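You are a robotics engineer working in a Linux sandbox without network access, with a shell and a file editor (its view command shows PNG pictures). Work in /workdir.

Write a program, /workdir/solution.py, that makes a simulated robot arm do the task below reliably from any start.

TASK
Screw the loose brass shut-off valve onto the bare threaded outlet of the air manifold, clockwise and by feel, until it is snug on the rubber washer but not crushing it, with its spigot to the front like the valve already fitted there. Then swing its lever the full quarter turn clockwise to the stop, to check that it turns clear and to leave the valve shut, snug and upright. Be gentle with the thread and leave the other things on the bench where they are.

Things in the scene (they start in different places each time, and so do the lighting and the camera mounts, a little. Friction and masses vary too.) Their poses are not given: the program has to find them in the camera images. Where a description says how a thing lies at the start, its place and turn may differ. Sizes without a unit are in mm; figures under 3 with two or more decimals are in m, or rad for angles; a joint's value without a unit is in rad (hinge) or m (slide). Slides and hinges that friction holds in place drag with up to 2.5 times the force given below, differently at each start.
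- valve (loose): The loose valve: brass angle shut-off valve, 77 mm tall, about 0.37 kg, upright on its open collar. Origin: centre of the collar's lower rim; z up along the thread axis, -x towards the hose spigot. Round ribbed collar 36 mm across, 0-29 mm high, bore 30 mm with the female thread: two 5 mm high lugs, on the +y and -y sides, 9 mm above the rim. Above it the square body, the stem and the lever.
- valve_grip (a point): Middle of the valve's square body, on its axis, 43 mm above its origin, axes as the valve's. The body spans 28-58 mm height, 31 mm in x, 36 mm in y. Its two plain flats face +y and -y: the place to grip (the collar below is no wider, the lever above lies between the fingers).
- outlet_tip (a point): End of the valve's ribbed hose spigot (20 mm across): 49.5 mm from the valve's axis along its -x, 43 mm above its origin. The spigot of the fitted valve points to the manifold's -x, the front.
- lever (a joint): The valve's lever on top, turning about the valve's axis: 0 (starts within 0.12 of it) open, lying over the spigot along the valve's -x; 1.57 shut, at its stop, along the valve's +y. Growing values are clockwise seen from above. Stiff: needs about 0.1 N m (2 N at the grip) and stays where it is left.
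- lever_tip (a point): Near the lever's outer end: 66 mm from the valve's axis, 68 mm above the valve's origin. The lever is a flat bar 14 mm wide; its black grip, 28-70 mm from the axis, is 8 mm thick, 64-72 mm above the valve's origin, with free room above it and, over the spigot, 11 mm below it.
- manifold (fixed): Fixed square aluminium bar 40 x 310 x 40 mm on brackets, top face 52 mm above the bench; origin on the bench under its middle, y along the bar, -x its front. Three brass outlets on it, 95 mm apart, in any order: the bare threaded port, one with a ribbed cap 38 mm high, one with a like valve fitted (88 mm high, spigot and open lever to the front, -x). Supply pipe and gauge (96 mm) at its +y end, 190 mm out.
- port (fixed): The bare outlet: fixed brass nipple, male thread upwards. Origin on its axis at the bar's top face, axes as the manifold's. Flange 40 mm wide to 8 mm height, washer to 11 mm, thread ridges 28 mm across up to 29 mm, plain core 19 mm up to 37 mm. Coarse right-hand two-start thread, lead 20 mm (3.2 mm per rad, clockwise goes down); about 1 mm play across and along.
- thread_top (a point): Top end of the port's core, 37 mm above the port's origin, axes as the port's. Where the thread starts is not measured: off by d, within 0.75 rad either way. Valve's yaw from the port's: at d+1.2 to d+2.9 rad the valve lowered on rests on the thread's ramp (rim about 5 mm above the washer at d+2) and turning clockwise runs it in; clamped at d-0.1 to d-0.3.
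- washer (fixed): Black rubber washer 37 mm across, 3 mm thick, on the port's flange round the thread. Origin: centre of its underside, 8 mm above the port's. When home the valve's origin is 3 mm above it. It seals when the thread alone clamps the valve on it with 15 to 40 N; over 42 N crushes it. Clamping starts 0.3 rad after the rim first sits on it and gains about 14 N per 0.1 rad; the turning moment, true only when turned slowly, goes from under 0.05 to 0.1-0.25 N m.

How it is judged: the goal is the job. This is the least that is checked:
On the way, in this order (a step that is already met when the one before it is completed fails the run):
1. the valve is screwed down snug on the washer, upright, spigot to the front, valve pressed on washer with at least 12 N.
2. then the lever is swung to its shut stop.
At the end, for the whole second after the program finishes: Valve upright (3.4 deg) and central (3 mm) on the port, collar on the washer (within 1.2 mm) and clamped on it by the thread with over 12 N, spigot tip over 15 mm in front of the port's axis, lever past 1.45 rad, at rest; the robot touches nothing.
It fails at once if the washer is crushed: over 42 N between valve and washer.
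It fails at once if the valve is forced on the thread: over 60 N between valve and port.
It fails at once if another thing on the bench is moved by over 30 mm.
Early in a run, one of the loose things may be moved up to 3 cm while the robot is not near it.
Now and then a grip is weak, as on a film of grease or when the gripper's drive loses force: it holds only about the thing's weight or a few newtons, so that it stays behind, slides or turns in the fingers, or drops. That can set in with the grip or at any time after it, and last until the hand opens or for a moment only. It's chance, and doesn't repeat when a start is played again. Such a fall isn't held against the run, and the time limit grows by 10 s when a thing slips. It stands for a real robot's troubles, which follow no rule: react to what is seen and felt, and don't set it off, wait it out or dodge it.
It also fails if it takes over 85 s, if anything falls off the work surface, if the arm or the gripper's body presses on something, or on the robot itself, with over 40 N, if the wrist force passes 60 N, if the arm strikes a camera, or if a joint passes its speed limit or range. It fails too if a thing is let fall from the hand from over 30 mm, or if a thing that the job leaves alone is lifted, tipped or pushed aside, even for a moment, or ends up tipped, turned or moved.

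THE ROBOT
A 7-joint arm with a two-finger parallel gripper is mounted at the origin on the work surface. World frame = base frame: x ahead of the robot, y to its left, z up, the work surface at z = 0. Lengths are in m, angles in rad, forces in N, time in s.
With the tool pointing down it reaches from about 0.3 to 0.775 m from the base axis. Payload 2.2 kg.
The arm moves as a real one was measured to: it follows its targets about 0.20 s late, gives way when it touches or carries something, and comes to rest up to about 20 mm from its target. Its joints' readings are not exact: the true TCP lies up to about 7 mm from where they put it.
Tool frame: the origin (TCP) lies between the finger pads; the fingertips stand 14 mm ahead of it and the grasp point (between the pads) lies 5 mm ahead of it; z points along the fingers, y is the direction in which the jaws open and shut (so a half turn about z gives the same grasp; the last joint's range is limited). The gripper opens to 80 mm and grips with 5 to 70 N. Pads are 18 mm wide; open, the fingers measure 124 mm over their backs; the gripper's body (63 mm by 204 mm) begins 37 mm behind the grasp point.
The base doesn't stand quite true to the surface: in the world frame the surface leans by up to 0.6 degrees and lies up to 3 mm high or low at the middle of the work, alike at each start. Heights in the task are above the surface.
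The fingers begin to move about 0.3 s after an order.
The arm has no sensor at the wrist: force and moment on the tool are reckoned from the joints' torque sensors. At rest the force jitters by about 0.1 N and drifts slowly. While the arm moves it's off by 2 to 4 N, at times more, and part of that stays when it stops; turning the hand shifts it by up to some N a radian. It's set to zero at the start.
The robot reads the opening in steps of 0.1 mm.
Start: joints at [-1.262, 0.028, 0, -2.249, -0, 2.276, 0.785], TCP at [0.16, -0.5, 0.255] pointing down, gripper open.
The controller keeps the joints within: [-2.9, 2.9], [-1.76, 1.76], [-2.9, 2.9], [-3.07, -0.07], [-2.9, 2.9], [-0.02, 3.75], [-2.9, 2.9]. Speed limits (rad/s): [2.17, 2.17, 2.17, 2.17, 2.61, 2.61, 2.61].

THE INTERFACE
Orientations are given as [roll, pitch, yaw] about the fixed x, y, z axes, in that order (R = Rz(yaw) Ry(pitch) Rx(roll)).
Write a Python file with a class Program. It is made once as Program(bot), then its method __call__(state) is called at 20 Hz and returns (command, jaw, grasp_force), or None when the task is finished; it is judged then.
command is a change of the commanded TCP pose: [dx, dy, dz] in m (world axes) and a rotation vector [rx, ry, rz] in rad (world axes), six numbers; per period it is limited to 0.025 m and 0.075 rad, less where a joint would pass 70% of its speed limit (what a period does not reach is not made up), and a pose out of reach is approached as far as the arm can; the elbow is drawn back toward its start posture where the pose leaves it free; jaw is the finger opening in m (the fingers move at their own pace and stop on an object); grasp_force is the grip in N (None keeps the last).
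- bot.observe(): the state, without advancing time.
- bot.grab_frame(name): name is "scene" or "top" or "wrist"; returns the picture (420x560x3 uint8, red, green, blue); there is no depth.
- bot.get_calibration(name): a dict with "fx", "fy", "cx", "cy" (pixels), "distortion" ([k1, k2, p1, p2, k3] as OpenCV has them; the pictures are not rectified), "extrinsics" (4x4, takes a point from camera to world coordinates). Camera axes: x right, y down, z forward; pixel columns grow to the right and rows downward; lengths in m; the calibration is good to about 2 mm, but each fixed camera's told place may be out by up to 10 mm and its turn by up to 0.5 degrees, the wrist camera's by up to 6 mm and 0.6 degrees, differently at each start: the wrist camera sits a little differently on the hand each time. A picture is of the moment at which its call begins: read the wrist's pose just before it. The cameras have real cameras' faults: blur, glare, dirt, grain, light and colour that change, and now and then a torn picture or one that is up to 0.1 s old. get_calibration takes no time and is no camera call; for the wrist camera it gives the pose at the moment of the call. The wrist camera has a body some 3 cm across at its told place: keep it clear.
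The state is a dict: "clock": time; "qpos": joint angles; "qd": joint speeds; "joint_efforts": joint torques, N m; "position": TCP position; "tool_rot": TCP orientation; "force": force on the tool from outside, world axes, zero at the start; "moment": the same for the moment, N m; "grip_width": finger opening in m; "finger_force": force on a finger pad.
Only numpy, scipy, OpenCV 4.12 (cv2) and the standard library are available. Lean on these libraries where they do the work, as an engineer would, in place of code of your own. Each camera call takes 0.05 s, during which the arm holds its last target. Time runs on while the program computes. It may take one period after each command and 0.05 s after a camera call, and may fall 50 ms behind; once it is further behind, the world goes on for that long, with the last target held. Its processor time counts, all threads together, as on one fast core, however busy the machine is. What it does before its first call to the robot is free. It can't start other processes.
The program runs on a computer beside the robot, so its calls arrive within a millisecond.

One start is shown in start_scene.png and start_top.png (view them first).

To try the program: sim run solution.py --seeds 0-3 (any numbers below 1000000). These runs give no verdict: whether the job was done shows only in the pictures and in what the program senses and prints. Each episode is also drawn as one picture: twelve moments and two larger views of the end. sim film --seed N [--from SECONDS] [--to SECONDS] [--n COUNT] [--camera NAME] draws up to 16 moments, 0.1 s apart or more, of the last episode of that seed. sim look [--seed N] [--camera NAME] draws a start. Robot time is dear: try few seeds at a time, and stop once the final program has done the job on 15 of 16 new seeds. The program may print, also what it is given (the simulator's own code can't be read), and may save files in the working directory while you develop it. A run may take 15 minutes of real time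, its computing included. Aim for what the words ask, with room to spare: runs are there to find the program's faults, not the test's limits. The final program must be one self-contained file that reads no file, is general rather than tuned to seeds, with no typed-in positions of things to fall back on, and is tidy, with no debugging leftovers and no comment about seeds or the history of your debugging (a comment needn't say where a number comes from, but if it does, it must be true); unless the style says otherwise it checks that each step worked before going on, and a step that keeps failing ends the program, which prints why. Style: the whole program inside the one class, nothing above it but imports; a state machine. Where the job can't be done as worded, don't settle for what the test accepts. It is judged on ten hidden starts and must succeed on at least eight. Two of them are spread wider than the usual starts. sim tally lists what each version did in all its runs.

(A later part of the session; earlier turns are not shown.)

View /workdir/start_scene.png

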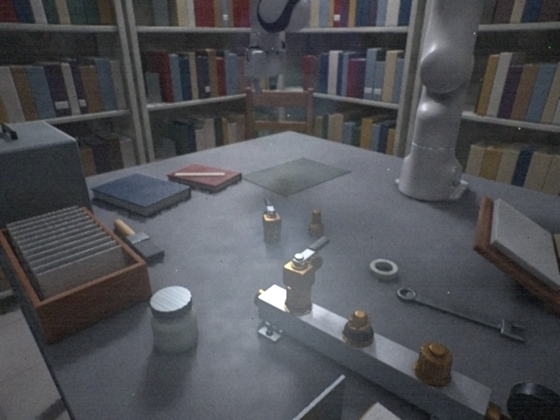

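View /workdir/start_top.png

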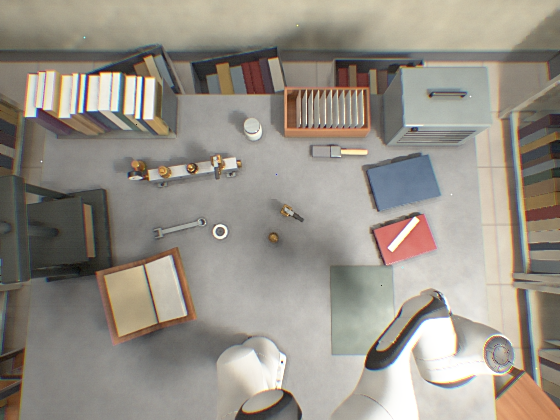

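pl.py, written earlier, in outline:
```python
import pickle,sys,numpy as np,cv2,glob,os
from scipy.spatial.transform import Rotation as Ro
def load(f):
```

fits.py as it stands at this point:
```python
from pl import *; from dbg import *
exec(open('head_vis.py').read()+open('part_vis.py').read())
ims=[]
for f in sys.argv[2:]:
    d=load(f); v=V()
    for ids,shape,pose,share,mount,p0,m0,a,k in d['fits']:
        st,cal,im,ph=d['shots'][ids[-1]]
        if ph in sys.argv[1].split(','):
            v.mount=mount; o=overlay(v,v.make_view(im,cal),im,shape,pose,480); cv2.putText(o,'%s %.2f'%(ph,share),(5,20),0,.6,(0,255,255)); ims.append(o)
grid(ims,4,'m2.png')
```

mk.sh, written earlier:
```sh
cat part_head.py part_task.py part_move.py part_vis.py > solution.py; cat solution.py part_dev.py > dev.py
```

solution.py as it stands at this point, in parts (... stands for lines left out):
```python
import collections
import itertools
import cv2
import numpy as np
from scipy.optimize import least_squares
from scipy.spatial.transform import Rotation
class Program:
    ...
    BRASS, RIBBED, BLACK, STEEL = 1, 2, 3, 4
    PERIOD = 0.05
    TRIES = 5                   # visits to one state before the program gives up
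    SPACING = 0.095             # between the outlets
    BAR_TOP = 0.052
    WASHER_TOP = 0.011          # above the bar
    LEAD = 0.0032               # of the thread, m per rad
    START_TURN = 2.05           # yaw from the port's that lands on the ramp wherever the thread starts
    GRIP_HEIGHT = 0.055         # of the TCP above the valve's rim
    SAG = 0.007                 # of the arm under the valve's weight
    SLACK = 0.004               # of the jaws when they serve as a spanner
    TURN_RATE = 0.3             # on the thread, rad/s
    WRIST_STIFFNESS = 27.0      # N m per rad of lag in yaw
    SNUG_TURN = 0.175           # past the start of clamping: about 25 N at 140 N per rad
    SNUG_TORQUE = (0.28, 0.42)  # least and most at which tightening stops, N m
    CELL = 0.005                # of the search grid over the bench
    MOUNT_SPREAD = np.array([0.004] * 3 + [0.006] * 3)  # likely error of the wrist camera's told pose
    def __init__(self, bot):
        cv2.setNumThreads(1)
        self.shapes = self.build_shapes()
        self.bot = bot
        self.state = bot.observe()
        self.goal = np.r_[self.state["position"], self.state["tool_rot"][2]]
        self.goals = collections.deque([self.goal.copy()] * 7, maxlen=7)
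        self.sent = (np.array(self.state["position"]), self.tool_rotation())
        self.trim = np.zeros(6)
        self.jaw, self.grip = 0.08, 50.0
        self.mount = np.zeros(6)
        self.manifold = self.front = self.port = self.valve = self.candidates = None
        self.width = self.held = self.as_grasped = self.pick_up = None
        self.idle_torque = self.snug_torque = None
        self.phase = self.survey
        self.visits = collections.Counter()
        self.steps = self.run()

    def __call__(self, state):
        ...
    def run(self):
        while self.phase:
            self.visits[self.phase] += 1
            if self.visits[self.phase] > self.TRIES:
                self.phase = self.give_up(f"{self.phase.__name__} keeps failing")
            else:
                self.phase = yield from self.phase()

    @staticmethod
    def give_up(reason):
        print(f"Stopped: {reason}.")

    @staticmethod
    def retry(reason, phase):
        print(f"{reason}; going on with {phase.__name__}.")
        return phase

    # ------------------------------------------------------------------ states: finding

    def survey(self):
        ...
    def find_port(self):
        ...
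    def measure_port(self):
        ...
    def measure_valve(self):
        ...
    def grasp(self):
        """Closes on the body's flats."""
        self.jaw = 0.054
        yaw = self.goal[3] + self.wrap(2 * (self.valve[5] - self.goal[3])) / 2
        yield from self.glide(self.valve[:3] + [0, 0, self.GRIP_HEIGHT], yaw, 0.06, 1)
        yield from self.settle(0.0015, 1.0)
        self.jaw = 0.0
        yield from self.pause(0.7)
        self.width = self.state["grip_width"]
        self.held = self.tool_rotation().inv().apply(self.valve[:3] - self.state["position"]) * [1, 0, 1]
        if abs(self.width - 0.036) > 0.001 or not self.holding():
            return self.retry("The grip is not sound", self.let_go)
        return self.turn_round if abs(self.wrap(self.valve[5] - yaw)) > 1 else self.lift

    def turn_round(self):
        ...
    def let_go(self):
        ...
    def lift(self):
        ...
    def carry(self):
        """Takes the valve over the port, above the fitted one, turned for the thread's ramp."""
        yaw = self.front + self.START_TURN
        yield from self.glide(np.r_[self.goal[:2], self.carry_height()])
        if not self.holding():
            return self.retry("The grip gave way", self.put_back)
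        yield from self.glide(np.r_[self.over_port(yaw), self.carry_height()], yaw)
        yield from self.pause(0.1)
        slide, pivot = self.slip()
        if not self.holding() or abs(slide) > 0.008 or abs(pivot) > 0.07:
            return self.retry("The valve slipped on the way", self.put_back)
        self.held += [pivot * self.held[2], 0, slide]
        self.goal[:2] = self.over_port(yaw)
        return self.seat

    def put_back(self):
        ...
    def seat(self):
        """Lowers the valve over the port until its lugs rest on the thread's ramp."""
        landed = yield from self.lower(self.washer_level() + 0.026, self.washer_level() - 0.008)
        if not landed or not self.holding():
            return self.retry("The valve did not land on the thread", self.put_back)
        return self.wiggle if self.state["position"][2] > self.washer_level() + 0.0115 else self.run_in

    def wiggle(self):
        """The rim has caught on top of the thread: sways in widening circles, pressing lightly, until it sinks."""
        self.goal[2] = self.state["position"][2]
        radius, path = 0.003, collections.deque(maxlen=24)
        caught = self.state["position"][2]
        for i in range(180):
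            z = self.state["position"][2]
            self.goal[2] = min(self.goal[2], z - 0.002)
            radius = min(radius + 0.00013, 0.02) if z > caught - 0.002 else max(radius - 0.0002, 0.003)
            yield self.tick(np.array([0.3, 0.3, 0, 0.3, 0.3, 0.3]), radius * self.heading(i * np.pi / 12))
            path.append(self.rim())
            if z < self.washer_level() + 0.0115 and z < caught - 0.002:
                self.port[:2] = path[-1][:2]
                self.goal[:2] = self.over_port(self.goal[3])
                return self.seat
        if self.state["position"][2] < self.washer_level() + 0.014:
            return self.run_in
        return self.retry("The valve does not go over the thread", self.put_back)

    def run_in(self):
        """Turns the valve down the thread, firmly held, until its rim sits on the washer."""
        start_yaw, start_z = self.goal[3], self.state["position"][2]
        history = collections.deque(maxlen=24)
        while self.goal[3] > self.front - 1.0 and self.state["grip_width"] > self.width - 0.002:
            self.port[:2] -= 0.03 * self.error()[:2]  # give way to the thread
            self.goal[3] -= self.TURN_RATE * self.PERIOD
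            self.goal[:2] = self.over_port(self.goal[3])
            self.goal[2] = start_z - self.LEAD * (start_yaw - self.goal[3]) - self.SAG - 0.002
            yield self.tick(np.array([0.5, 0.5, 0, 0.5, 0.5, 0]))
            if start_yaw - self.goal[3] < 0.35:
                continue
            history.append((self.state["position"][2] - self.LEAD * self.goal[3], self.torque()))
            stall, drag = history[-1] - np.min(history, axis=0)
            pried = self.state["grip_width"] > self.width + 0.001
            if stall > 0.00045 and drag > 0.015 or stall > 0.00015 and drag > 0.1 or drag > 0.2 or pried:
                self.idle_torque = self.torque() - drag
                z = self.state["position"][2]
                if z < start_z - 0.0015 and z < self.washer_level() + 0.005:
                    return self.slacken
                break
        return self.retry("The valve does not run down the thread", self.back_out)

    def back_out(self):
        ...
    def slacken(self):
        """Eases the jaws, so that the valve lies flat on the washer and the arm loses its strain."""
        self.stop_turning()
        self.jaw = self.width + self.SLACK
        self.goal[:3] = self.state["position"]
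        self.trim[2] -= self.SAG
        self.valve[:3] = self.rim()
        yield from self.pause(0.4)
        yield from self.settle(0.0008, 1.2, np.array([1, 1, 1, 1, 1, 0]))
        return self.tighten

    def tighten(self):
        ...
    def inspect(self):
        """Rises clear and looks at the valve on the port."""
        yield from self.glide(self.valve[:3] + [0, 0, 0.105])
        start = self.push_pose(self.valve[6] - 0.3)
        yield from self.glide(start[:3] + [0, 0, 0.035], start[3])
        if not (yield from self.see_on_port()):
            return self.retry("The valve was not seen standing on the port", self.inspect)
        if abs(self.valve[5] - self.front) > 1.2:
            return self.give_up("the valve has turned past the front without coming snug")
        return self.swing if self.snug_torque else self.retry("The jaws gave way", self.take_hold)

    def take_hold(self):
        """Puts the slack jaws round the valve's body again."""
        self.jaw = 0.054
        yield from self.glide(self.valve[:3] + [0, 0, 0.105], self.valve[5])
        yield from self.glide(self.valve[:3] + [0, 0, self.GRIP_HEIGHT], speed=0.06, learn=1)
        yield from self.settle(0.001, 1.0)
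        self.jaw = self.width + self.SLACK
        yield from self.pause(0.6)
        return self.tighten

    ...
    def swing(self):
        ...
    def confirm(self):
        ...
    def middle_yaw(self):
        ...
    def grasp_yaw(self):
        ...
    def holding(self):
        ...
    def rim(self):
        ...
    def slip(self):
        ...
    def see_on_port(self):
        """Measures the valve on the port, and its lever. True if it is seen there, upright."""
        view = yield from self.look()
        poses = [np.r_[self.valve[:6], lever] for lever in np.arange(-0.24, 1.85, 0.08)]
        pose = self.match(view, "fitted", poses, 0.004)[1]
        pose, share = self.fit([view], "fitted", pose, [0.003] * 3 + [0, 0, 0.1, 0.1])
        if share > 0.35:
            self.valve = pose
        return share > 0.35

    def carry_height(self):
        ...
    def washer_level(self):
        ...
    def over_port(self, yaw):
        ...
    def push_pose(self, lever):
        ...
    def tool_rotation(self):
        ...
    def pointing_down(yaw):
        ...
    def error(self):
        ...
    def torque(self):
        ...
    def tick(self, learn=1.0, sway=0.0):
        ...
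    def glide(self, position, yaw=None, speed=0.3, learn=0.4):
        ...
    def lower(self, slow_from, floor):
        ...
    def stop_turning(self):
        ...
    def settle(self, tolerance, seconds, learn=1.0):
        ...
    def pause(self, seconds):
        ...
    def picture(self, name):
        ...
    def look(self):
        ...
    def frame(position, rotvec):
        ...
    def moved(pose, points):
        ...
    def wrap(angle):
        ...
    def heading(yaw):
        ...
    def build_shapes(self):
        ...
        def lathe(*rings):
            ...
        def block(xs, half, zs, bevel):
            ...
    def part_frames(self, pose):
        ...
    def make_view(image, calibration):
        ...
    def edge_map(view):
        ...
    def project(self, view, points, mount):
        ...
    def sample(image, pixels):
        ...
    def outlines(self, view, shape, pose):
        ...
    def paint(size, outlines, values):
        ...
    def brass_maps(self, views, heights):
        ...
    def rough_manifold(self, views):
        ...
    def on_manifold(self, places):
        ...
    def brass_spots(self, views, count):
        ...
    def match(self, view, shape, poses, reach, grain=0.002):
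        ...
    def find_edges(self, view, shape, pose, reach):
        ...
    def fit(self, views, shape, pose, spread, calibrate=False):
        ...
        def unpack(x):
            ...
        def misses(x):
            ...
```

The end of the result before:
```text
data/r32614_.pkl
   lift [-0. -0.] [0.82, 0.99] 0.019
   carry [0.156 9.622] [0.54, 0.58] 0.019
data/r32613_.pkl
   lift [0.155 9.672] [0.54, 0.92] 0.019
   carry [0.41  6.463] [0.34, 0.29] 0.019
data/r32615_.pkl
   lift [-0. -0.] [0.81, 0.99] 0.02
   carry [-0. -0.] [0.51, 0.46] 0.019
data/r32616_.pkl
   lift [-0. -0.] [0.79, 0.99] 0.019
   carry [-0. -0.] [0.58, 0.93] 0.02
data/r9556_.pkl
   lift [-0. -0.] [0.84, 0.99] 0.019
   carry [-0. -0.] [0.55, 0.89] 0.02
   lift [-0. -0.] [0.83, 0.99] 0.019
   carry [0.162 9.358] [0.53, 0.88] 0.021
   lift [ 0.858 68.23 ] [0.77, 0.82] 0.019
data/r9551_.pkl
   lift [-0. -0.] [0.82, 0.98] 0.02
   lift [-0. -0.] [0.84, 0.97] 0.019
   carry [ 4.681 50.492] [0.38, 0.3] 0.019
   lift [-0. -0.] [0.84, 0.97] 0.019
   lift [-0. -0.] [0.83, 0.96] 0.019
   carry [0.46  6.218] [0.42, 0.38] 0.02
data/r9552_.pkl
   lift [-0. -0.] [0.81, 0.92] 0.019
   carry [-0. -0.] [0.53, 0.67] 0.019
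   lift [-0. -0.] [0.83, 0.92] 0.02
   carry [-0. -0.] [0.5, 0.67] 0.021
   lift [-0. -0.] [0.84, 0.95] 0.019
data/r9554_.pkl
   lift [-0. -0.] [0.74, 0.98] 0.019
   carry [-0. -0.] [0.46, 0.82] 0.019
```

```bash
cd /workdir && cat > ed.py <<'E'
import re
class F:
    def __init__(s,f): s.f=f; s.s=open(f).read()
    def rep(s,a,b):
        assert a in s.s,a
        s.s=s.s.replace(a,b); open(s.f,'w').write(s.s)
    def func(s,name,new):
        m=re.search(r'    def %s\(.*?(?=\n    def |\n    @static|\n    # ---|\Z)'%name,s.s,re.S); assert m,name
        s.s=s.s[:m.start()]+new+s.s[m.end():]; open(s.f,'w').write(s.s)
T,M,V,H,D=(F('/workdir/part_%s.py'%n) for n in('task','move','vis','head','dev'))
E
python3 - <<'E'
from ed import *
T.func('wiggle','''    def wiggle(self):
        """The rim has caught on top of the thread: sways in widening circles, pressing lightly, until it sinks."""
        self.goal[2] = caught = self.state["position"][2]
        radius, heights = 0.003, collections.deque(maxlen=8)
        for i in range(200):
            heights.append(self.state["position"][2])
            self.goal[2] = min(self.goal[2], heights[-1] - 0.003)
            if heights[-1] > min(caught - 0.002, self.washer_level() + 0.0115):
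                radius = min(radius + 0.00013, 0.02)
            elif radius > 0.001 or heights[0] - heights[-1] > 0.0005:
                radius *= 0.8
                self.port[:2] = self.rim()[:2]
                self.goal[:2] = self.over_port(self.goal[3])
            else:
                return self.run_in
            yield self.tick(np.array([0.3, 0.3, 0, 0.3, 0.3, 0.3]), radius * self.heading(i * np.pi / 12))
        if heights[-1] < self.washer_level() + 0.014:
            return self.run_in
        return self.retry("The valve does not go over the thread", self.put_back)
''')
T.rep("""                self.port[:2] = self.rim()[:2]
""","""                self.port[:2] += 0.15 * (self.rim() - self.port[:3])[:2]
""")
T.rep("abs(pivot) > 0.07:","abs(pivot) > 0.12:")
T.rep("""        self.goal[:2] = self.over_port(yaw)
        return self.seat""","""        self.pitch = -pivot
        self.goal[:2] = self.over_port(yaw)
        return self.seat""")
T.rep("""        self.jaw = 0.054
        yaw = self.goal[3] +""","""        self.jaw, self.pitch = 0.054, 0.0
        yaw = self.goal[3] +""")
T.rep("""        yield from self.glide(self.valve[:3] + [0, 0, 0.105])
        start""","""        yield from self.glide(self.valve[:3] + [0, 0, 0.105])
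        self.pitch = 0.0
        start""")
T.rep("""        self.valve[:3] = self.rim()
""","""        level = self.washer_level() - self.held[2]
        self.valve[:3] = np.r_[self.rim()[:2], np.clip(self.rim()[2], level - 0.002, level + 0.002)]
""")
T.rep('poses, 0.004)[1]','poses, 0.006)[1]')
M.rep('''    @staticmethod
    def pointing_down(yaw):
        return Rotation.from_euler("xyz", [np.pi, 0, yaw])''','''    def pointing_down(self, yaw):
        """The hand's wanted turn; pitch, about the jaws' axis, rights a valve that has pivoted between them."""
        return Rotation.from_euler("xyz", [np.pi, -self.pitch, yaw])''')
H.rep("self.trim = np.zeros(6)\n","self.trim, self.pitch = np.zeros(6), 0.0\n")
from scipy.spatial.transform import Rotation as R; import numpy as np
print((R.from_euler('xyz',[np.pi,0,.7]).inv()*R.from_euler('xyz',[np.pi,-.1,.7])).as_rotvec())
E
sh mk.sh; python3 -m pyflakes solution.py; sim run dev.py --seeds 4-6 | tee out.txt
```

```text
[6.94178595e-18 1.00000000e-01 6.12323400e-18]
seed 4: ran (52.11 s, 1.36 s of it while the program computed)
  peaks (forces smoothed over 0.04 s; joint_speed as a share of its limit): {'wrist_N': 7.3, 'joint_speed': 0.49}
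  printed:
    log data/r21773_.pkl
    [0.0] survey 
       match valve 0.61 [ 0.4503 -0.0076  5.0265  0.    ]
       match valve 0.84 [ 0.6285 -0.3674  5.0265  0.    ]
       match valve 0.6 [ 0.6989 -0.0967  3.7699  0.    ]
       match valve 0.84 [ 0.631  -0.3709  5.0265  0.    ]
       match valve 0.44 [ 0.6735 -0.1815  2.1991  0.    ]
    [2.9] find_port 
    [6.1] measure_port 
       fit port 2 0.99 [ 0.71   0.     0.052  0.     0.    -0.2    0.   ]
    [10.8] measure_valve 
       match valve 0.81 [ 0.6317 -0.3626  5.0265  0.    ]
       fit valve 1 0.81 [ 0.6315 -0.3624 -0.0038  0.      0.      5.1409  0.0659]
       fit valve 2 0.76 [ 0.6333 -0.3618 -0.0031  0.      0.      5.1471  0.0652]
    [16.3] grasp 
    [19.4] lift 
       slip [-0. -0.]
    [20.1] carry 
       slip [-0. -0.]
    [24.1] seat ('rim 96.1 yaw 2.05', array([0.7014, 0.0004, 0.1561]), array([0.71, 0.  ]))
    [27.4] wiggle ('rim 16.5 yaw 2.05', array([0.7105, 0.0002, 0.0765]), array([0.71, 0.  ]))
    [30.5] run_in ('rim 4.4 yaw 2.03', array([0.7087, 0.0018, 0.0644]), array([0.709 , 0.0018]))
    [34.6] slacken 
    [35.4] tighten 
    [38.3] inspect 
       match fitted 0.85 [0.7078 0.0003 0.4131 0.08  ]
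       fit fitted 1 0.8 [0.7089 0.0003 0.0599 0.     0.     0.3759 0.079 ]
    [41.9] swing 
    [50.0] confirm 
       match fitted 0.92 [0.7089 0.0003 0.3759 1.6   ]
       fit fitted 1 0.76 [0.71   0.0001 0.0608 0.     0.     0.3581 1.5786]
    Done: snug at 0.34 N m, spigot +0.56 rad from the front, lever at 1.58 rad.
    [50.4] end 
seed 5: ran (56.51 s, 1.61 s of it while the program computed)
  peaks (forces smoothed over 0.04 s; joint_speed as a share of its limit): {'wrist_N': 6.11, 'joint_speed': 0.5}
  printed:
    log data/r21777_.pkl
    [0.0] survey 
       match valve 0.6 [ 0.4417 -0.3685  0.9425  0.    ]
       match valve 0.45 [ 0.439  -0.0299  4.3982  0.    ]
       match valve 0.48 [ 0.5507 -0.0609  2.1991  0.    ]
       match valve 0.23 [0.3072 0.2407 1.885  0.    ]
    [3.0] find_port 
    [6.0] measure_port 
       fit port 2 0.91 [ 0.5715  0.1971  0.0538  0.      0.     -0.12    0.    ]
    [11.5] measure_valve 
       match valve 0.65 [ 0.4228 -0.3448  0.6425  0.    ]
       match valve 0.65 [ 0.4228 -0.3448  0.6509  0.    ]
       fit valve 1 0.71 [ 0.4199 -0.3436 -0.0049  0.      0.      0.7297  0.0485]
       fit valve 2 0.63 [ 0.4208 -0.3443 -0.0052  0.      0.      0.7499  0.0547]
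    [17.6] grasp 
    [21.4] lift 
       slip [-0. -0.]
    [22.1] carry 
       slip [-0. -0.]
    [25.7] seat ('rim 97.9 yaw 2.05', array([0.56  , 0.1959, 0.1577]), array([0.5715, 0.1971]))
    [29.0] wiggle ('rim 17.1 yaw 2.05', array([0.5722, 0.1974, 0.0769]), array([0.5715, 0.1971]))
    [31.3] run_in ('rim 6.7 yaw 2.04', array([0.5703, 0.194 , 0.0665]), array([0.5703, 0.1943]))
    [38.7] slacken 
    [40.2] tighten 
    [43.1] inspect 
       match fitted 0.76 [ 0.569   0.1976 -0.5041  0.08  ]
       fit fitted 1 0.65 [ 0.5699  0.1971  0.0598  0.      0.     -0.5591  0.0257]
    [46.3] swing 
    [54.4] confirm 
       match fitted 0.69 [ 0.5709  0.1944 -0.5591  1.52  ]
       fit fitted 1 0.58 [ 0.5714  0.1956  0.0621  0.      0.     -0.5527  1.5465]
    Done: snug at 0.39 N m, spigot -0.42 rad from the front, lever at 1.55 rad.
    [54.8] end 
seed 6: ran (56.58 s, 1.68 s of it while the program computed)
  peaks (forces smoothed over 0.04 s; joint_speed as a share of its limit): {'wrist_N': 5.4, 'joint_speed': 0.49}
  printed:
    log data/r21775_.pkl
    [0.0] survey 
       match valve 0.52 [ 0.3855 -0.0283  4.0841  0.    ]
       match valve 0.76 [ 0.5299 -0.2264  0.6283  0.    ]
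       match valve 0.49 [ 0.6048 -0.1798  0.9425  0.    ]
       match valve 0.29 [0.2165 0.2469 2.1991 0.    ]
    [3.0] find_port 
    [6.4] measure_port 
       fit port 2 0.93 [ 0.6225  0.1053  0.0596  0.      0.     -0.08    0.    ]
    [11.2] measure_valve 
       match valve 0.64 [ 0.5302 -0.2105  0.7783  0.    ]
       match valve 0.64 [ 0.5302 -0.2105  0.7867  0.    ]
       fit valve 1 0.75 [ 0.5314 -0.212   0.0033  0.      0.      0.745   0.0255]
       fit valve 2 0.72 [ 0.5316 -0.212   0.0041  0.      0.      0.7457  0.0209]
    [17.9] grasp 
    [21.6] lift 
       slip [-0. -0.]
    [22.4] carry 
       slip [-0. -0.]
    [25.2] seat ('rim 95.0 yaw 2.05', array([0.6144, 0.1048, 0.1624]), array([0.6225, 0.1053]))
    [28.4] wiggle ('rim 17.7 yaw 2.05', array([0.6231, 0.1053, 0.0851]), array([0.6225, 0.1053]))
    [30.4] run_in ('rim 8.5 yaw 2.04', array([0.6225, 0.1043, 0.0759]), array([0.6222, 0.1046]))
    [38.8] slacken 
    [40.3] tighten 
    [43.2] inspect 
       match fitted 0.78 [ 0.6211  0.1044 -0.7169  0.16  ]
       fit fitted 1 0.47 [ 0.6213  0.1046  0.0675  0.      0.     -0.7665  0.0619]
    [46.4] swing 
    [54.5] confirm 
       match fitted 0.62 [ 0.6213  0.1046 -0.7665  1.44  ]
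       fit fitted 1 0.53 [ 0.6219  0.1053  0.0683  0.      0.     -0.761   1.474 ]
    Done: snug at 0.41 N m, spigot -0.70 rad from the front, lever at 1.47 rad.
    [54.9] end 
seed 4 drawn, picture: /workdir/pics/film_22_4.png
seed 5 drawn, picture: /workdir/pics/film_22_5.png
seed 6 drawn, picture: /workdir/pics/film_22_6.png
3 run
```

```bash
cd /workdir && sed -i 's/PITCH=0.095/SPACING=0.095/' head_vis.py && cat > tq2.py <<'E'
from pl import *
P=[]
for f in sys.argv[1:]:
    d=load(f); t=d['t']; k=np.flatnonzero(d['ph']=='tighten')
    if not len(k): continue
    i=np.clip(np.arange(k[0]-70,k[0]+70),0,len(t)-1); T=(d['er'][i,2]/1000-d['trim'][i,5])*27; T-=d['attrs']['idle_torque']
    hel=d['position'][i,2]*1000-3.2*d['yaw'][i]; hel-=hel[10]
    s=np.flatnonzero(d['ph']=='swing'); j=np.arange(s[-1]-139,s[-1]+1)
    P.append(('%s T red, ff/20 green, helix/2 blue, swing ff/5 black, Fz/20 mag'%f,np.c_[T,d['finger_force'][i]/20,hel/2,d['finger_force'][j]/5,(d['force'][i,2]-d['force'][k[0]:k[0]+10,2].mean())/20],(-.2,.7)))
plot(np.arange(-70,70)*.05,P,H=min(420,1900//len(P)))
E
python3 tq2.py data/r21773_.pkl data/r21777_.pkl data/r21775_.pkl data/r9554_.pkl; python3 fits.py inspect,confirm data/r21773_.pkl data/r21777_.pkl data/r21775_.pkl data/r9554_.pkl
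```

View /workdir/m.png

View /workdir/m2.png

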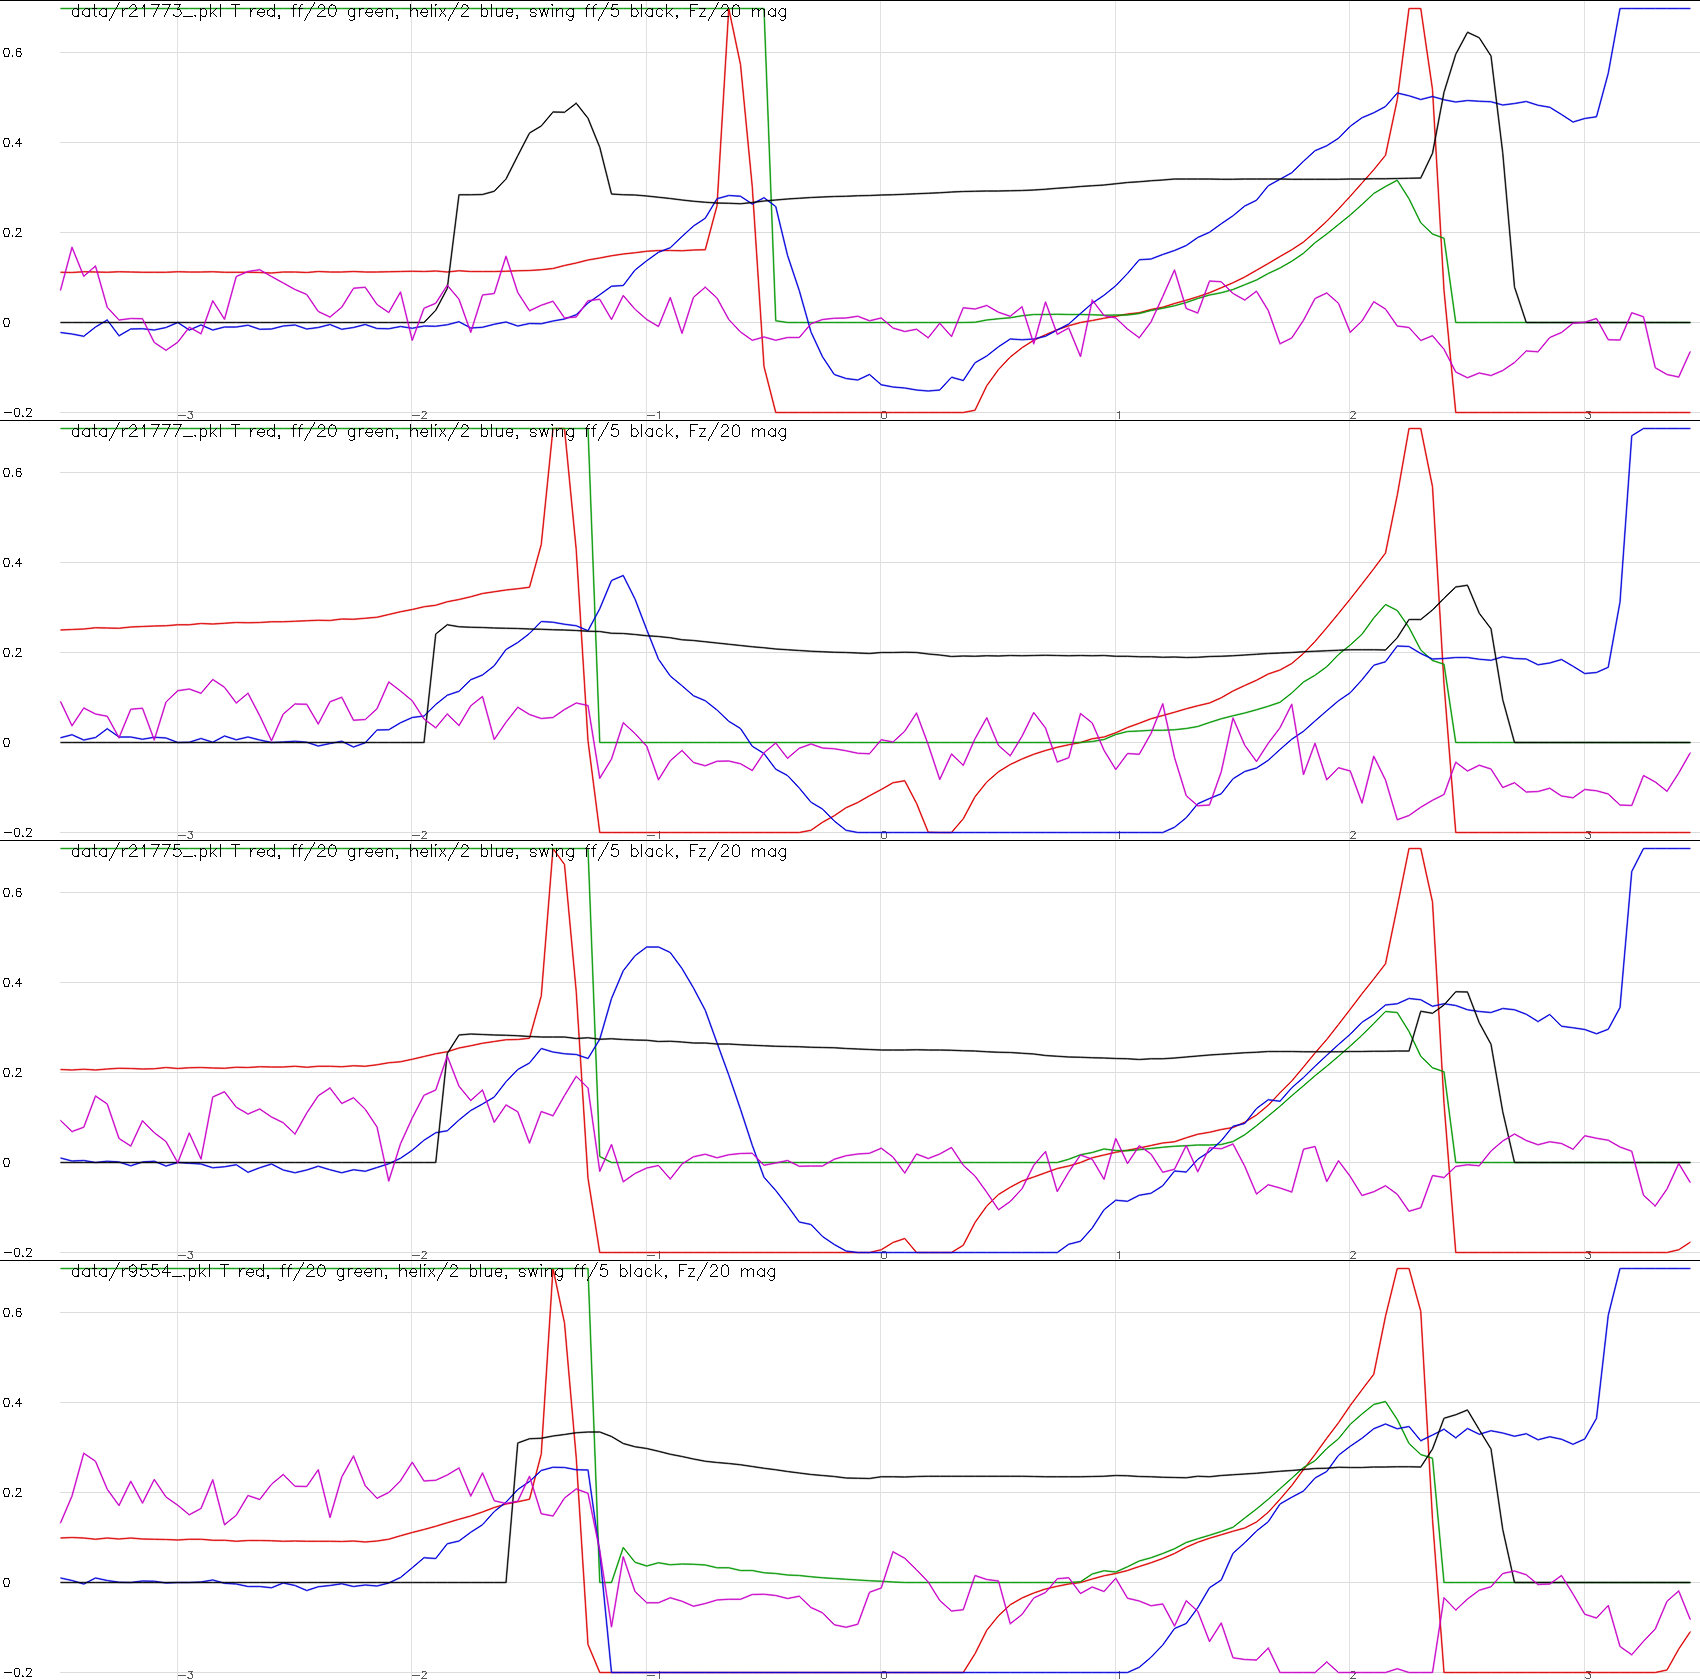

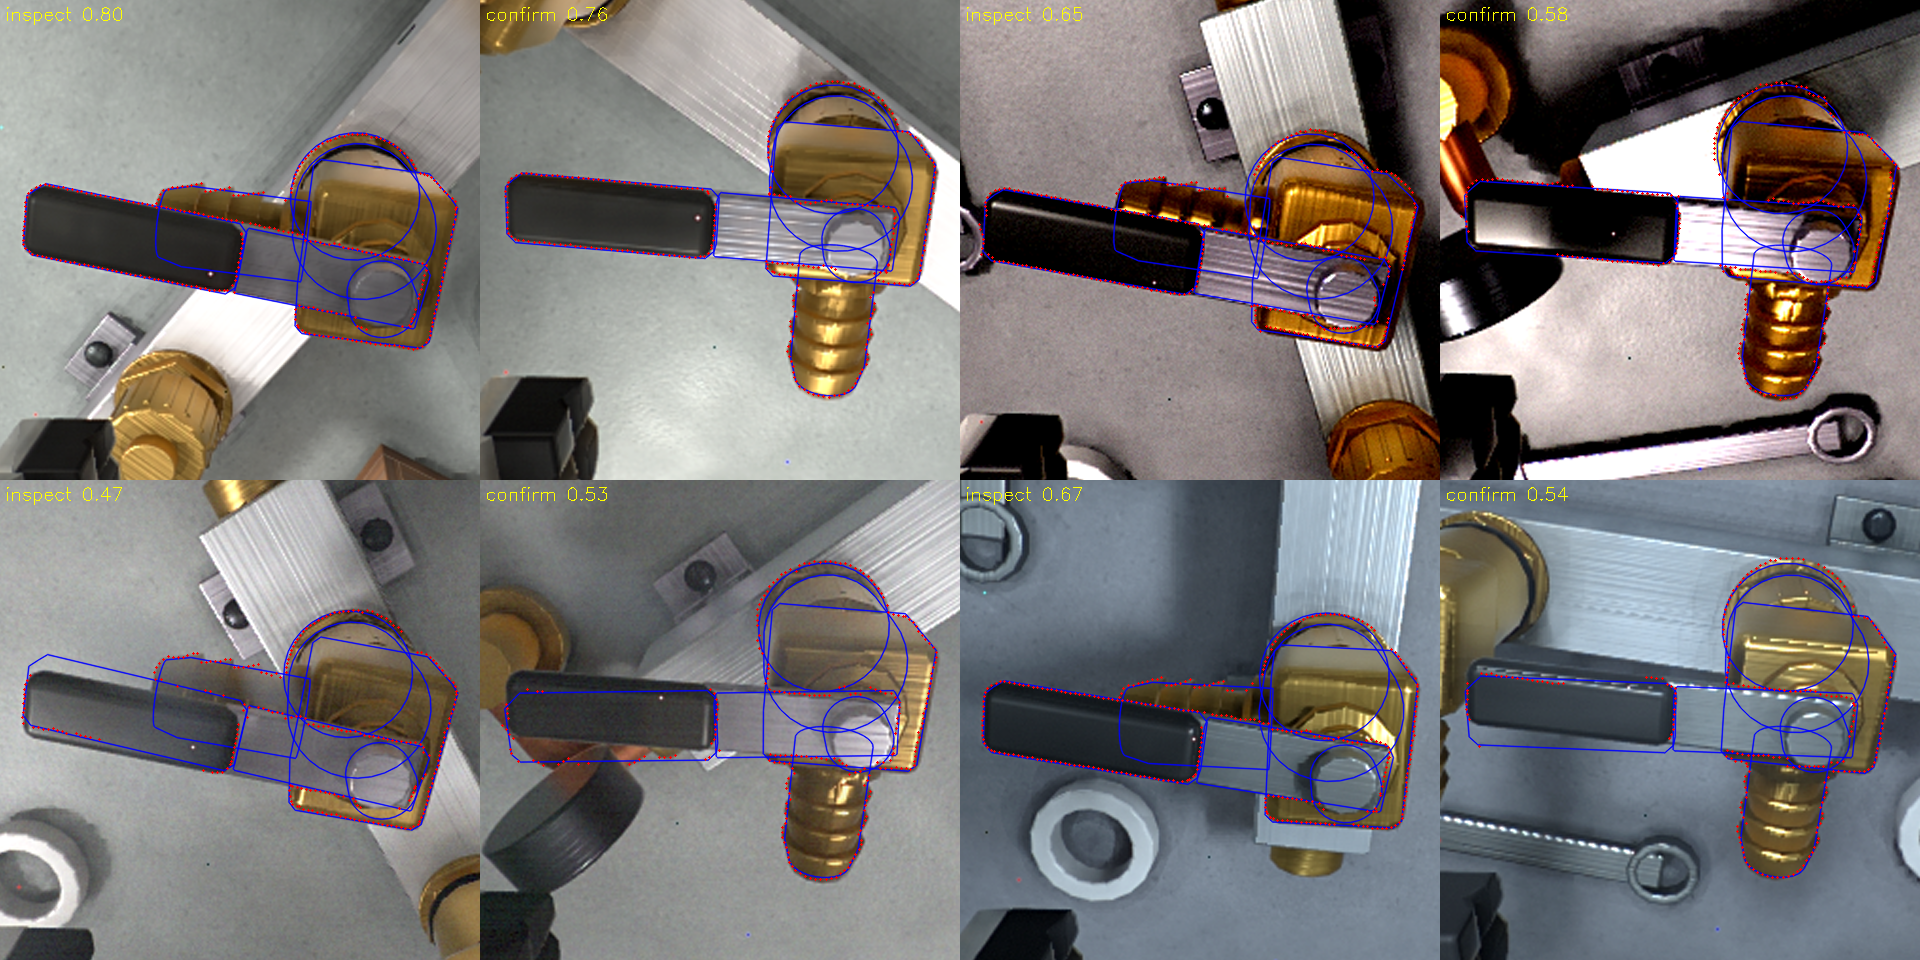

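```bash
cd /workdir && cat > tq3.py <<'E'
from pl import *
P=[]
for f in sys.argv[1:]:
    d=load(f); t=d['t']; k=np.flatnonzero(d['ph']=='tighten')
    i=np.clip(np.arange(k[0]-220,k[0]+50),0,len(t)-1); T=(d['er'][i,2]/1000-d['trim'][i,5])*27
    q=d['qpos'][i]-d['qpos'][k[0]]; other=(d['yaw'][i]+d['qpos'][i,6]); other-=other[220]
    P.append(('%s Traw red, 27*yaw of other joints green, ff/20'%f,np.c_[T,27*other,d['finger_force'][i]/20],(-.6,1.2)))
    P.append(('q1 q3 q5 mrad, trim tang mm black',np.c_[q[:,[0,2,4]]*1000,(d['trim'][i,1]-d['trim'][k[0],1])*1000],(-25,25)))
plot(np.arange(-220,50)*.05,P,H=min(420,1900//len(P)))
E
python3 tq3.py data/r21773_.pkl data/r21777_.pkl data/r21775_.pkl data/r32615_.pkl
```

View /workdir/m.png

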